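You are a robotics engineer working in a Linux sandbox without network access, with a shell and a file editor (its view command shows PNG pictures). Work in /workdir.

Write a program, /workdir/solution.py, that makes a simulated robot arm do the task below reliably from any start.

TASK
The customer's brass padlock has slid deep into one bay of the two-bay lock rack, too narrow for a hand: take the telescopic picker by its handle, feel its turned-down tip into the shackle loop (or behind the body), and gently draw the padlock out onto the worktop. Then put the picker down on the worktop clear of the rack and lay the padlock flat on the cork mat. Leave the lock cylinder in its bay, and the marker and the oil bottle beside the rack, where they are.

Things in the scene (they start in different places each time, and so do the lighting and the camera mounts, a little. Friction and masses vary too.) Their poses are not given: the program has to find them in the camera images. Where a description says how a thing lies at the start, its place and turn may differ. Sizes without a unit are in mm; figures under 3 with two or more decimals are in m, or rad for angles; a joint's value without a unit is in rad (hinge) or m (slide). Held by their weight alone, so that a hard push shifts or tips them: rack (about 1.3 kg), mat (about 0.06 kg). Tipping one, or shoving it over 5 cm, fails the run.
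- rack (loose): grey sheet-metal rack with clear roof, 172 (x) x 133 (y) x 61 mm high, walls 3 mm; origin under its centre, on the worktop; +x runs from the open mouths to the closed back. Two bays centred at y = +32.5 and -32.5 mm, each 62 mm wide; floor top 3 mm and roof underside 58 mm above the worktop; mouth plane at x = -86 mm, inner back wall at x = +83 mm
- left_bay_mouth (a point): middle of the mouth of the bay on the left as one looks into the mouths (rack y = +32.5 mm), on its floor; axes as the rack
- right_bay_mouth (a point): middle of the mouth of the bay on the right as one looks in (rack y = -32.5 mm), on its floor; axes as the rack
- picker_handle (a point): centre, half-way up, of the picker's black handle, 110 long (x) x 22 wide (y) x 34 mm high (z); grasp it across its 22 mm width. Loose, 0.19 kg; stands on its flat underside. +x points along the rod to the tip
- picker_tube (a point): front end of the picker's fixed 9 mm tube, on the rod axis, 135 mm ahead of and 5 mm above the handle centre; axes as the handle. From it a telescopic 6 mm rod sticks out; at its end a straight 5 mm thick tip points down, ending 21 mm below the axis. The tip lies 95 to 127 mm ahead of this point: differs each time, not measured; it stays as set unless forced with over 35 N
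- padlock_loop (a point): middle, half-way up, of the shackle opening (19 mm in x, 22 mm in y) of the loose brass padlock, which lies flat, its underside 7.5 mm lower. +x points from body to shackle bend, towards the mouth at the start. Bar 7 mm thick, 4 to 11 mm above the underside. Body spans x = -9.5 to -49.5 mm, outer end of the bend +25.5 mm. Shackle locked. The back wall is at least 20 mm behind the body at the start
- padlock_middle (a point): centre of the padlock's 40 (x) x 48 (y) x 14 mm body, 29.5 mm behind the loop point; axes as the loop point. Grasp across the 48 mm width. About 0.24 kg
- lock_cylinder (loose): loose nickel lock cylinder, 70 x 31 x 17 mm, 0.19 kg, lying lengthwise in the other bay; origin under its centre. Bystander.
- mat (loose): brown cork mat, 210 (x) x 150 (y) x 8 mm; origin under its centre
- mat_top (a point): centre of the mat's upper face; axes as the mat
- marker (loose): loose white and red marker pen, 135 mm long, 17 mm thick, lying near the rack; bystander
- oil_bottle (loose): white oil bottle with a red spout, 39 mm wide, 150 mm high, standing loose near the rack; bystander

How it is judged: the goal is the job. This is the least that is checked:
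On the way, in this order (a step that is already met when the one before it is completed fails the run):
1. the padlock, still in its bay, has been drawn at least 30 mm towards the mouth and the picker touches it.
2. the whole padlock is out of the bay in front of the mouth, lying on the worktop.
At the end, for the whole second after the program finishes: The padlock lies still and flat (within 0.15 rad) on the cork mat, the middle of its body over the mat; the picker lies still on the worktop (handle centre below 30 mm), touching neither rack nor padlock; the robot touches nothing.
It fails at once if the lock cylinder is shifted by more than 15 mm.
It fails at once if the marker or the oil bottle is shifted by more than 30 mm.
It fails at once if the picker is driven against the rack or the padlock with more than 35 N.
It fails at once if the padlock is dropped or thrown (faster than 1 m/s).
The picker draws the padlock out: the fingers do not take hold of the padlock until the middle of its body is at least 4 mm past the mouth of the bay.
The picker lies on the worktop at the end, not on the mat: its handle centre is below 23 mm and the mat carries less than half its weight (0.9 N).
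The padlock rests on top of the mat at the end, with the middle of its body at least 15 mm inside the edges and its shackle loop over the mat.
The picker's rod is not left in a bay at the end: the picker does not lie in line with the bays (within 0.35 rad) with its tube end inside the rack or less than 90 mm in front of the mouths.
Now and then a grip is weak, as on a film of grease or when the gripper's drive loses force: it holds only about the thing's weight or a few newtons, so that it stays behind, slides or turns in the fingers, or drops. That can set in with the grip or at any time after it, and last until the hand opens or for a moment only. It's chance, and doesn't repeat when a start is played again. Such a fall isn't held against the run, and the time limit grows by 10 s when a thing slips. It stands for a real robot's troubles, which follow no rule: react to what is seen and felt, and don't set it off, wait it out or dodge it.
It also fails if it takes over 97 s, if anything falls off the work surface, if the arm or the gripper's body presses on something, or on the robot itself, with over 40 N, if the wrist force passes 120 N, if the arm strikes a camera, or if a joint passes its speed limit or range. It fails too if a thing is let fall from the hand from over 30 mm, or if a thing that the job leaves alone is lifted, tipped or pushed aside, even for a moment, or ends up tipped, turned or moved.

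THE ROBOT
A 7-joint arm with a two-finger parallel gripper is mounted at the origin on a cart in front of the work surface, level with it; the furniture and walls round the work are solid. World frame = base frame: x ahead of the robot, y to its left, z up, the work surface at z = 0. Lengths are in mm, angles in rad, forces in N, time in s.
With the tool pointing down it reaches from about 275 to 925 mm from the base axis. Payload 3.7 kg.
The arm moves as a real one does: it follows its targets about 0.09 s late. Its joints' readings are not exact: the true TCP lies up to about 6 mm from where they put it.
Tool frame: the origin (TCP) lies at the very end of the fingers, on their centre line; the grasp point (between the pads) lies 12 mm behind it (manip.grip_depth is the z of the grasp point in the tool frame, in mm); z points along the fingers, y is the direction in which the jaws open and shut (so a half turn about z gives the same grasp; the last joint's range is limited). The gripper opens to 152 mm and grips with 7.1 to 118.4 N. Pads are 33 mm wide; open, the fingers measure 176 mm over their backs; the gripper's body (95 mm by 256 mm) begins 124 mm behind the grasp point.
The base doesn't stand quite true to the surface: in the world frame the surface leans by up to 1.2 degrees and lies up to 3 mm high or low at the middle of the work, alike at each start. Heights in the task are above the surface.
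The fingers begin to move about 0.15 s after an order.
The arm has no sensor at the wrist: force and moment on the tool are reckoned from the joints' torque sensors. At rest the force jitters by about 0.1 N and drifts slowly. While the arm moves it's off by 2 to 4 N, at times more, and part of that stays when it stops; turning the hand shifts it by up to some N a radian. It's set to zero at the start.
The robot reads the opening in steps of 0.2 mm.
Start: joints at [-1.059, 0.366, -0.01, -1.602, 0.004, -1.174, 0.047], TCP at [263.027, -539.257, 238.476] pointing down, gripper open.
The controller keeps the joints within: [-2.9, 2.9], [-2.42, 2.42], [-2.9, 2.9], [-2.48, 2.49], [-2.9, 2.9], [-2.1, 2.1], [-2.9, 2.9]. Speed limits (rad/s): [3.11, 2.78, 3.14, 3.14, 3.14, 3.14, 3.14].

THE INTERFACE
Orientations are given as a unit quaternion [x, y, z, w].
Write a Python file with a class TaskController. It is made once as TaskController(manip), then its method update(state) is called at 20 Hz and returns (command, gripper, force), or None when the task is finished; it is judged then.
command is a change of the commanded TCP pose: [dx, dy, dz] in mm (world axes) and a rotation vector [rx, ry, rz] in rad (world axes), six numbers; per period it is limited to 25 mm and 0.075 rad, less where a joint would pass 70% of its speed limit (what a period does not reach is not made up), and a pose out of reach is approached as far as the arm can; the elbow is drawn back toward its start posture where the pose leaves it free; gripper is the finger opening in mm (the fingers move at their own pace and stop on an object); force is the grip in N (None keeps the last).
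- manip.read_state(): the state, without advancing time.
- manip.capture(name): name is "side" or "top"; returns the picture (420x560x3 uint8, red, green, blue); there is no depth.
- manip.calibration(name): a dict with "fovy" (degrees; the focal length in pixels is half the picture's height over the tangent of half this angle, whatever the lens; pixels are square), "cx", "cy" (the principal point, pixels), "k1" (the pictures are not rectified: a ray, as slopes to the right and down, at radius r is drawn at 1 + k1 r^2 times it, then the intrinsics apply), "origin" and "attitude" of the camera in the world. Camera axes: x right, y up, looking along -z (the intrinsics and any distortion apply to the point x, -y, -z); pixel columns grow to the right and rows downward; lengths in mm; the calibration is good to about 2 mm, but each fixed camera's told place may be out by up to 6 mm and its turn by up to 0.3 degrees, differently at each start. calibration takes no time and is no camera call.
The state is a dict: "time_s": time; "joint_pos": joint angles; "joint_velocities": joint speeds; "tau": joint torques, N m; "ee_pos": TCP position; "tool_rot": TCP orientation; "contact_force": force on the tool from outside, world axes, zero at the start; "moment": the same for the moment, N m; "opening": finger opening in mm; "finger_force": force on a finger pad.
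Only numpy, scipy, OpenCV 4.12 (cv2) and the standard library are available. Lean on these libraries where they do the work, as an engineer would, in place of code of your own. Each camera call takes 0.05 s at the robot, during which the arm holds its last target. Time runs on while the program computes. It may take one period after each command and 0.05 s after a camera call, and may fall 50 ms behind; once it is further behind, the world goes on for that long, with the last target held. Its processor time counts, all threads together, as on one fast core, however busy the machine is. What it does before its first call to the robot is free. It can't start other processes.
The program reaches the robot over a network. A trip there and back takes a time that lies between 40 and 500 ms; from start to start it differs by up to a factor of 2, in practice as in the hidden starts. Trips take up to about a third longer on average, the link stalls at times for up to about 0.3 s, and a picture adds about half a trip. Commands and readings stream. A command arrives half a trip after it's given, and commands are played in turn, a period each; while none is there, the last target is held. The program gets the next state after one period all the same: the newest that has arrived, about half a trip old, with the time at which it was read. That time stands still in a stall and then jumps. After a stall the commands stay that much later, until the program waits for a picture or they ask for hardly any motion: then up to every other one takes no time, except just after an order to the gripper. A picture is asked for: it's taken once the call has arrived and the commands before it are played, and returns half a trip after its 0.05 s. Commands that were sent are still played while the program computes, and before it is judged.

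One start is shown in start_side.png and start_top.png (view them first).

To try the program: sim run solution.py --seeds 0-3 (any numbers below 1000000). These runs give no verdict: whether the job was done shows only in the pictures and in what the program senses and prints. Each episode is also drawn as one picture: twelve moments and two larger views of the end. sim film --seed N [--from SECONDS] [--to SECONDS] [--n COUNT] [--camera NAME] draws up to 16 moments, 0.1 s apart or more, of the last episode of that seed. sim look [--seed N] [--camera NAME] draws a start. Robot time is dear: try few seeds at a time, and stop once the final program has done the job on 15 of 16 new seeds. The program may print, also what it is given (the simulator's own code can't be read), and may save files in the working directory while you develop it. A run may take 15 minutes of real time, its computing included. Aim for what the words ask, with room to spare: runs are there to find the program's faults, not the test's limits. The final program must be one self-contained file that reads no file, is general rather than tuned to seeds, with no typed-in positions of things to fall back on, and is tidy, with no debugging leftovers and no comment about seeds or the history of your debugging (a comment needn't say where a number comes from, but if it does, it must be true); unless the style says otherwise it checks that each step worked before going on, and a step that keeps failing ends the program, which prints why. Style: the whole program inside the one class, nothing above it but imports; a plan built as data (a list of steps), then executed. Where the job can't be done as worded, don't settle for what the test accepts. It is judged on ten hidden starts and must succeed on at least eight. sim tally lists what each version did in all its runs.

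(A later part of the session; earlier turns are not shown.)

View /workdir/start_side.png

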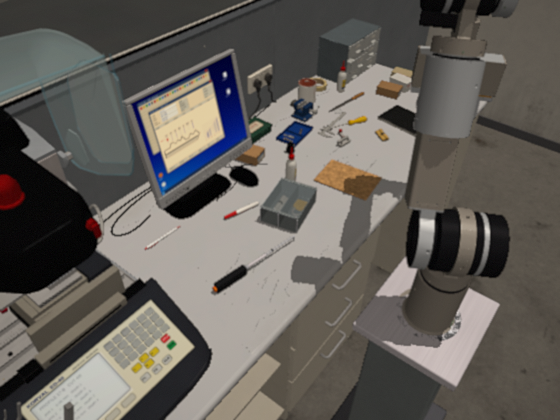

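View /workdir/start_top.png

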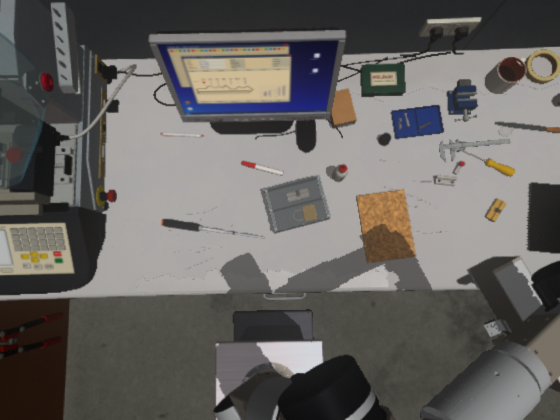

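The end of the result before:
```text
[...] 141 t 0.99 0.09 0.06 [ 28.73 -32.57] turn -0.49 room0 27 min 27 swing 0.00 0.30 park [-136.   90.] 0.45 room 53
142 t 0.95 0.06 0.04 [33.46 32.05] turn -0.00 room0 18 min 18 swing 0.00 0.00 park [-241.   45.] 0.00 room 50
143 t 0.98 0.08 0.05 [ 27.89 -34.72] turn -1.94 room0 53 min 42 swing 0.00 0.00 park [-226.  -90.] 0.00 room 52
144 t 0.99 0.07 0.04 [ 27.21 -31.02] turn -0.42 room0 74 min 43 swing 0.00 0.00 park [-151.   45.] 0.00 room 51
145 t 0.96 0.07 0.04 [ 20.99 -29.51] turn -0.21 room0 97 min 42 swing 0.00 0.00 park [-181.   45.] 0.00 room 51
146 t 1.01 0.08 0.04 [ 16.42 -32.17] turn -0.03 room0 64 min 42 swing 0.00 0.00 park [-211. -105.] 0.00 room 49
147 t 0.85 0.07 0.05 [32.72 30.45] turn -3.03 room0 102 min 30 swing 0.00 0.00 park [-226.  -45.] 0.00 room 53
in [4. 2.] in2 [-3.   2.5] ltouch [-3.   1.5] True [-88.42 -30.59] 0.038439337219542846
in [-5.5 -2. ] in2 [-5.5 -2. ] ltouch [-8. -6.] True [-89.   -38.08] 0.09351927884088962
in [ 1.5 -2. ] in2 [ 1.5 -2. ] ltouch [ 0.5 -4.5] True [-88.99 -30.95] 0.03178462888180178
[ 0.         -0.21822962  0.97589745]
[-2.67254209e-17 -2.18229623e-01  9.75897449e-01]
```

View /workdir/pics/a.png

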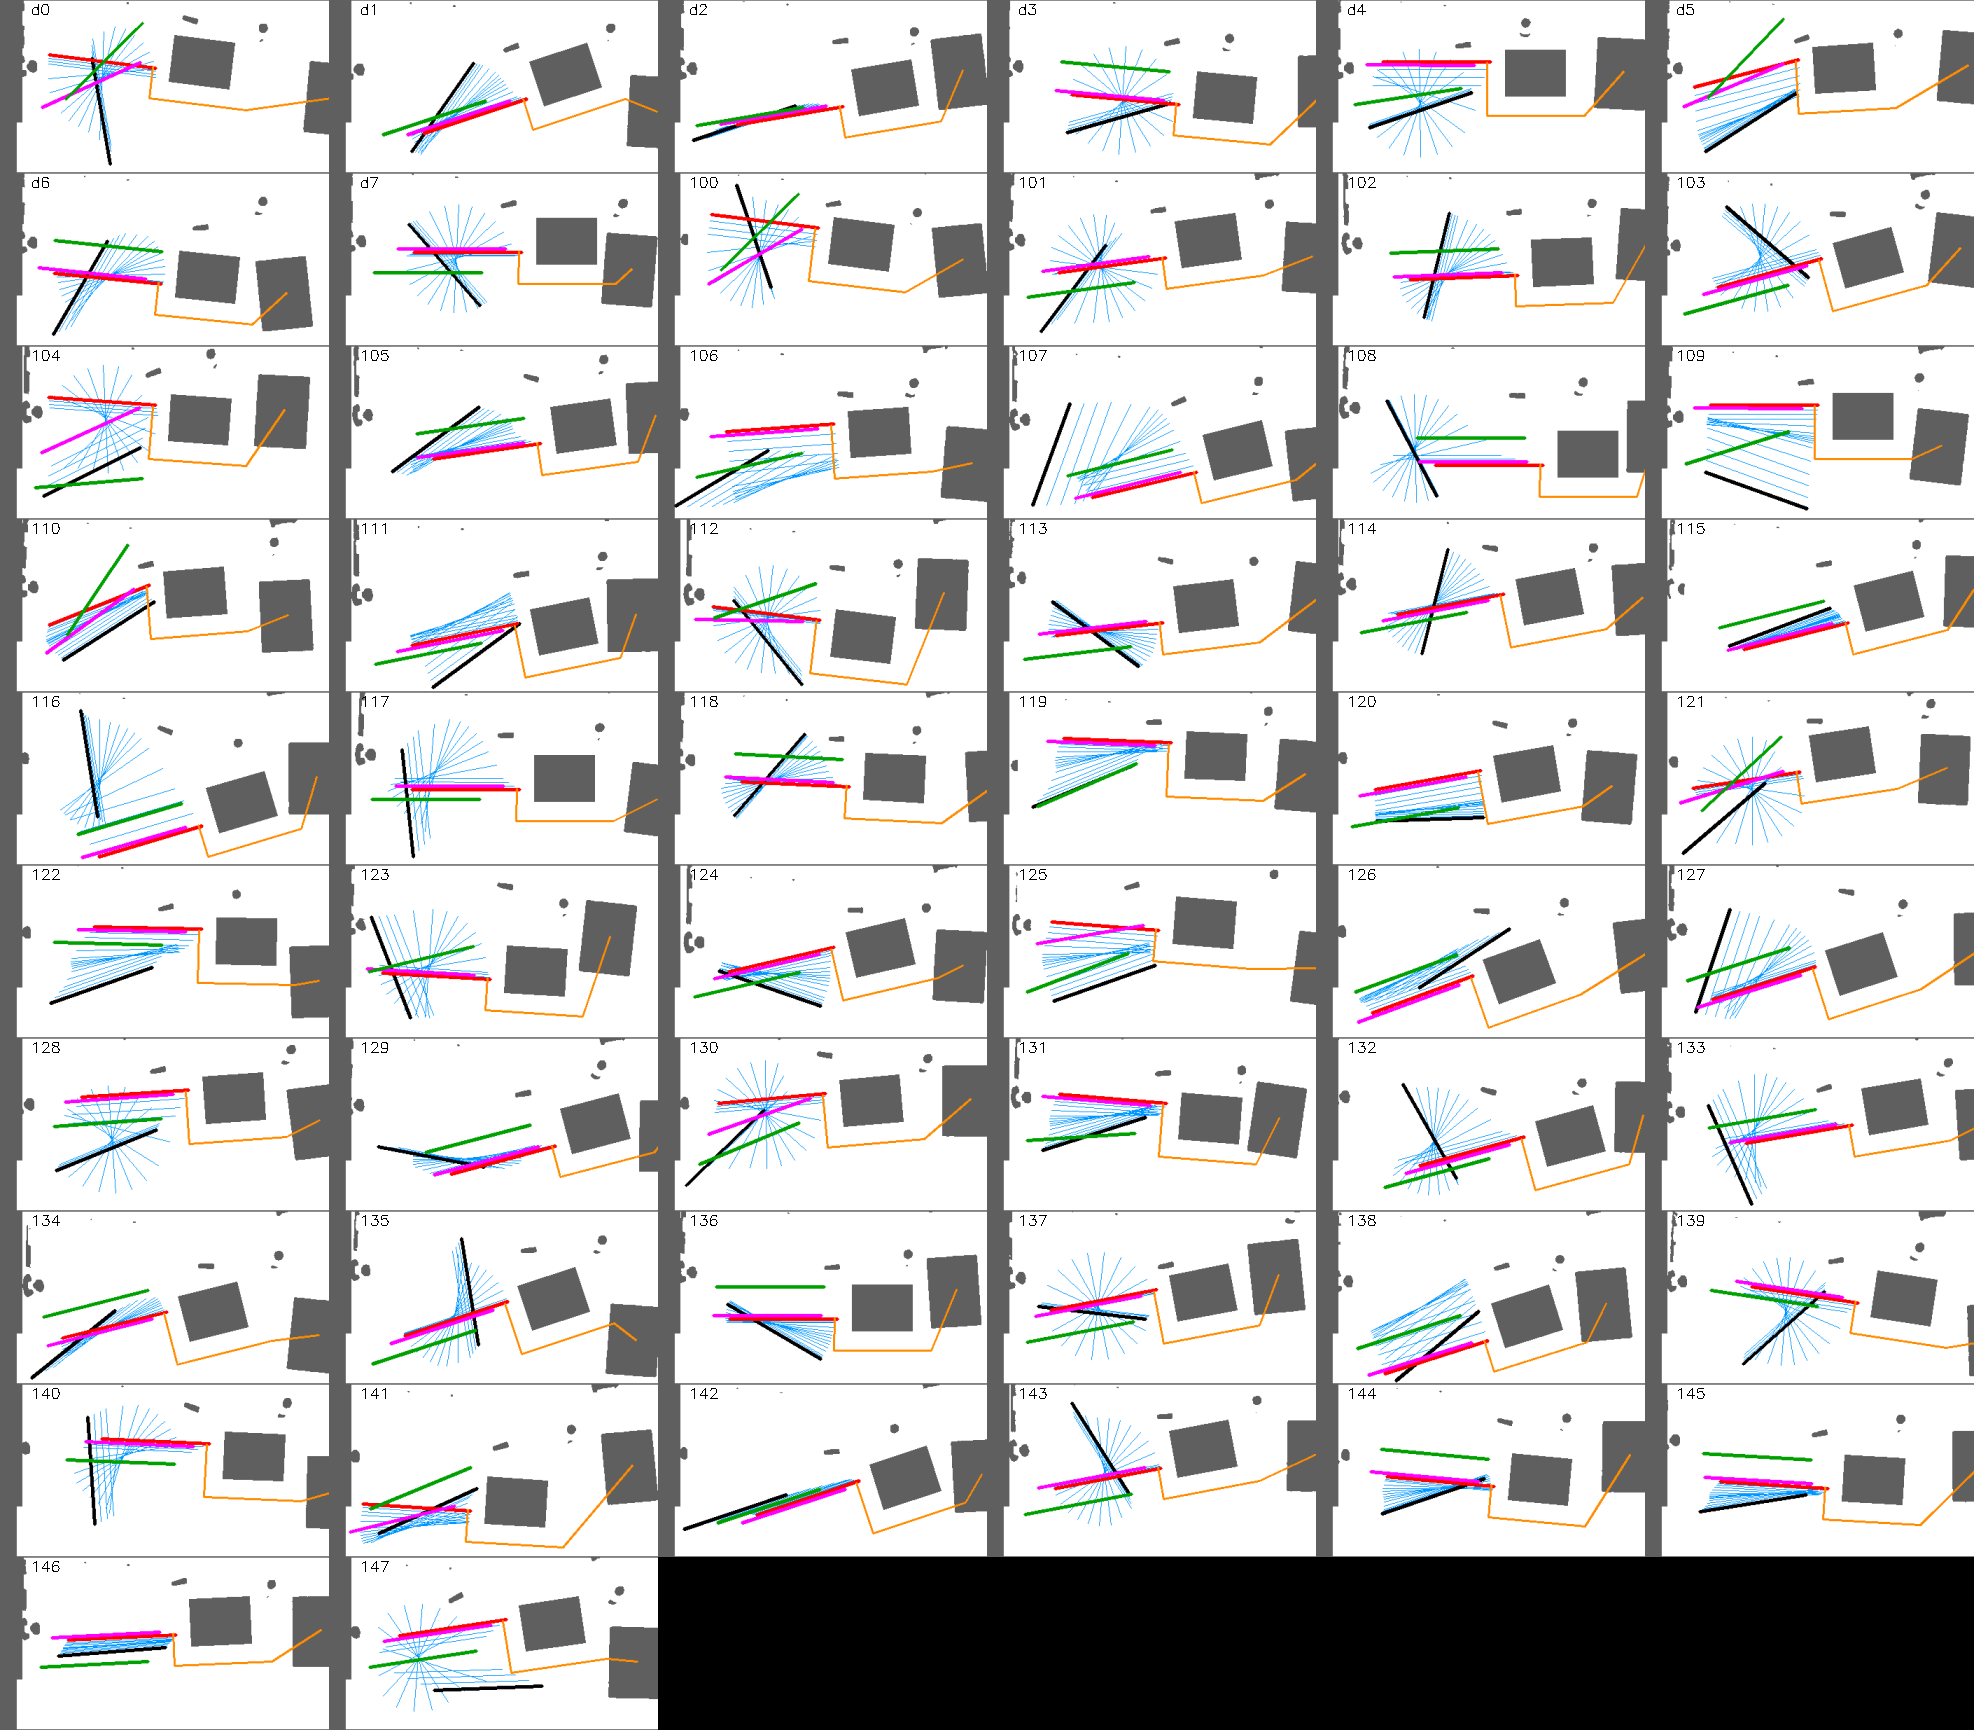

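```bash
cd /workdir; cat solution.py tail.py > dev.py; sim run dev.py --seeds 106,141,100,126
```

```text
seed 106: ran (52.67 s, 0.71 s of it while the program computed)
  peaks (forces smoothed over 0.04 s; joint_speed as a share of its limit): {'wrist_N': 92.05, 'joint_speed': 0.29}
  printed:
      0.6 + 0.3 survey the bench             gnd 0.0 tipg 0.0 tipf 0.0 reach 0.0 shift [0. 0.] pad ([33.9, 29.2], -0.03)
     10.9 +10.3 take the picker              gnd -6.3 tipg 2.3 tipf 0.0 reach 221.0 shift [0. 0.] pad ([33.9, 29.2], -0.03)
     12.9 + 2.0 bring the tip to the mouth   gnd -6.3 tipg 2.3 tipf 0.0 reach 221.0 shift [0. 0.] pad ([33.9, 29.2], -0.03)
     17.5 + 4.6 feel for the worktop         gnd -6.3 tipg 3.2 tipf 0.0 reach 221.0 shift [0. 0.] pad ([33.9, 29.1], -0.03)
     20.0 + 2.5 reach into the bay           gnd -6.3 tipg 3.2 tipf 0.0 reach 209.5 shift [-5.5 -0.5] pad ([33.9, 29.1], -0.03)
     23.3 + 3.3 feel into the loop           gnd -6.3 tipg 3.2 tipf 7.7 reach 209.5 shift [-5.5 -0.5] pad ([33.9, 29.1], -0.03)
     28.1 + 4.7 draw the padlock out         gnd -6.3 tipg 3.2 tipf 7.7 reach 209.5 shift [-5.5 -0.5] pad ([-119.8, 24.1], 0.12)
     32.9 + 4.8 put the picker down          gnd -6.3 tipg 3.2 tipf 7.7 reach 209.5 shift [-5.5 -0.5] pad ([-119.9, 24.0], 0.13)
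     42.3 + 9.5 take the padlock             gnd -1.2 tipg 3.2 tipf 7.7 reach 209.5 shift [-5.5 -0.5] pad ([-119.9, 24.0], 0.13)
     48.2 + 5.8 lay the padlock on the mat   gnd -1.2 tipg 3.2 tipf 7.7 reach 209.5 shift [-5.5 -0.5] pad ([261.8, -128.7], -0.15)
     51.2 + 3.1 check the result             gnd -1.2 tipg 3.2 tipf 7.7 reach 209.5 shift [-5.5 -0.5] pad ([262.4, -125.9], -0.26)
    51.2 s: the padlock is on the mat and the picker is down.
    /workdir/logs/r_35635.pkl max j7 1.52
seed 141: ran (47.59 s, 0.91 s of it while the program computed)
  peaks (forces smoothed over 0.04 s; joint_speed as a share of its limit): {'wrist_N': 73.74, 'joint_speed': 0.28}
  printed:
      0.6 + 0.3 survey the bench             gnd 0.0 tipg 0.0 tipf 0.0 reach 0.0 shift [0. 0.] pad ([28.7, -31.3], -0.04)
     10.9 +10.3 take the picker              gnd -5.9 tipg -1.9 tipf 0.0 reach 221.0 shift [0. 0.] pad ([28.7, -31.3], -0.04)
     11.9 + 1.0 bring the tip to the mouth   gnd -5.9 tipg -1.9 tipf 0.0 reach 221.0 shift [0. 0.] pad ([28.7, -31.3], -0.04)
     16.6 + 4.7 feel for the worktop         gnd -5.9 tipg -0.9 tipf 0.0 reach 221.0 shift [0. 0.] pad ([28.7, -31.3], -0.03)
     18.7 + 2.1 reach into the bay           gnd -5.9 tipg -0.9 tipf 0.0 reach 208.5 shift [-7.   0.4] pad ([28.7, -31.3], -0.03)
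     21.9 + 3.2 feel into the loop           gnd -5.9 tipg -0.9 tipf 3.7 reach 208.5 shift [-7.   0.4] pad ([28.7, -31.3], -0.03)
     26.6 + 4.7 draw the padlock out         gnd -5.9 tipg -0.9 tipf 3.7 reach 208.5 shift [-7.   0.4] pad ([-122.1, -28.6], -0.1)
     31.5 + 4.9 put the picker down          gnd -5.9 tipg -0.9 tipf 3.7 reach 208.5 shift [-7.   0.4] pad ([-122.0, -28.6], -0.1)
     37.5 + 6.0 take the padlock             gnd -2.8 tipg -0.9 tipf 3.7 reach 208.5 shift [-7.   0.4] pad ([-122.0, -28.6], -0.1)
     42.9 + 5.4 lay the padlock on the mat   gnd -2.8 tipg -0.9 tipf 3.7 reach 208.5 shift [-7.   0.4] pad ([337.2, 104.1], 0.16)
     46.2 + 3.3 check the result             gnd -2.8 tipg -0.9 tipf 3.7 reach 208.5 shift [-7.   0.4] pad ([333.4, 107.6], 0.16)
    46.2 s: the padlock is on the mat and the picker is down.
    /workdir/logs/r_37065.pkl max j7 2.22
seed 100: ran (46.87 s, 0.53 s of it while the program computed)
  peaks (forces smoothed over 0.04 s; joint_speed as a share of its limit): {'wrist_N': 47.42, 'joint_speed': 0.34}
  printed:
      0.6 + 0.2 survey the bench             gnd 0.0 tipg 0.0 tipf 0.0 reach 0.0 shift [0. 0.] pad ([38.3, 36.4], 0.07)
      9.1 + 8.5 take the picker              gnd -4.5 tipg -0.5 tipf 0.0 reach 221.0 shift [0. 0.] pad ([38.3, 36.4], 0.07)
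     11.4 + 2.3 bring the tip to the mouth   gnd -4.5 tipg -0.5 tipf 0.0 reach 221.0 shift [0. 0.] pad ([38.3, 36.4], 0.07)
     16.1 + 4.6 feel for the worktop         gnd -4.5 tipg 3.0 tipf 0.0 reach 221.0 shift [0. 0.] pad ([38.4, 36.4], 0.07)
     18.4 + 2.4 reach into the bay           gnd -4.5 tipg 3.0 tipf 0.0 reach 243.0 shift [-5.5  0.6] pad ([38.4, 36.4], 0.07)
     21.7 + 3.3 feel into the loop           gnd -4.5 tipg 3.0 tipf 7.4 reach 243.0 shift [-5.5  0.6] pad ([38.4, 36.4], 0.07)
     27.0 + 5.3 draw the padlock out         gnd -4.5 tipg 3.0 tipf 7.4 reach 243.0 shift [-5.5  0.6] pad ([-126.8, 23.7], 0.15)
     30.9 + 3.9 put the picker down          gnd -4.5 tipg 3.0 tipf 7.4 reach 243.0 shift [-5.5  0.6] pad ([-126.8, 23.7], 0.16)
     37.4 + 6.5 take the padlock             gnd -2.0 tipg 3.0 tipf 7.4 reach 243.0 shift [-5.5  0.6] pad ([-126.8, 23.7], 0.16)
     43.0 + 5.6 lay the padlock on the mat   gnd -2.0 tipg 3.0 tipf 7.4 reach 243.0 shift [-5.5  0.6] pad ([311.5, -23.7], 0.23)
     45.5 + 2.5 check the result             gnd -2.0 tipg 3.0 tipf 7.4 reach 243.0 shift [-5.5  0.6] pad ([311.4, -19.3], 0.25)
    45.5 s: the padlock is on the mat and the picker is down.
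    /workdir/logs/r_35879.pkl max j7 2.09
seed 126: ran (51.5 s, 0.8 s of it while the program computed)
  peaks (forces smoothed over 0.04 s; joint_speed as a share of its limit): {'wrist_N': 89.6, 'joint_speed': 0.3}
  printed:
      0.6 + 0.3 survey the bench             gnd 0.0 tipg 0.0 tipf 0.0 reach 0.0 shift [0. 0.] pad ([17.4, 32.7], 0.08)
     11.1 +10.5 take the picker              gnd -4.0 tipg 0.0 tipf 0.0 reach 221.0 shift [0. 0.] pad ([17.4, 32.7], 0.08)
     12.6 + 1.5 bring the tip to the mouth   gnd -4.0 tipg 0.0 tipf 0.0 reach 221.0 shift [0. 0.] pad ([17.4, 32.7], 0.08)
     16.6 + 4.0 feel for the worktop         gnd -4.0 tipg 0.8 tipf 0.0 reach 221.0 shift [0. 0.] pad ([17.4, 32.8], 0.08)
     18.7 + 2.1 reach into the bay           gnd -4.0 tipg 0.8 tipf 0.0 reach 227.5 shift [-1.9 -0.7] pad ([17.4, 32.8], 0.08)
     21.9 + 3.2 feel into the loop           gnd -4.0 tipg 0.8 tipf 6.2 reach 227.5 shift [-1.9 -0.7] pad ([17.4, 32.8], 0.08)
     26.3 + 4.4 draw the padlock out         gnd -4.0 tipg 0.8 tipf 6.2 reach 227.5 shift [-1.9 -0.7] pad ([-123.0, 27.4], 0.12)
     30.5 + 4.1 put the picker down          gnd -4.0 tipg 0.8 tipf 6.2 reach 227.5 shift [-1.9 -0.7] pad ([-122.9, 27.4], 0.13)
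     40.9 +10.4 take the padlock             gnd -2.4 tipg 0.8 tipf 6.2 reach 227.5 shift [-1.9 -0.7] pad ([-122.9, 27.4], 0.13)
     47.0 + 6.1 lay the padlock on the mat   gnd -2.4 tipg 0.8 tipf 6.2 reach 227.5 shift [-1.9 -0.7] pad ([359.7, -99.3], -0.23)
     50.1 + 3.1 check the result             gnd -2.4 tipg 0.8 tipf 6.2 reach 227.5 shift [-1.9 -0.7] pad ([364.7, -96.4], -0.22)
    50.1 s: the padlock is on the mat and the picker is down.
    /workdir/logs/r_39463.pkl max j7 1.77
seed 100 drawn, picture: /workdir/pics/film_19_100.png
seed 106 drawn, picture: /workdir/pics/film_19_106.png
seed 126 drawn, picture: /workdir/pics/film_19_126.png
seed 141 drawn, picture: /workdir/pics/film_19_141.png
4 run
```

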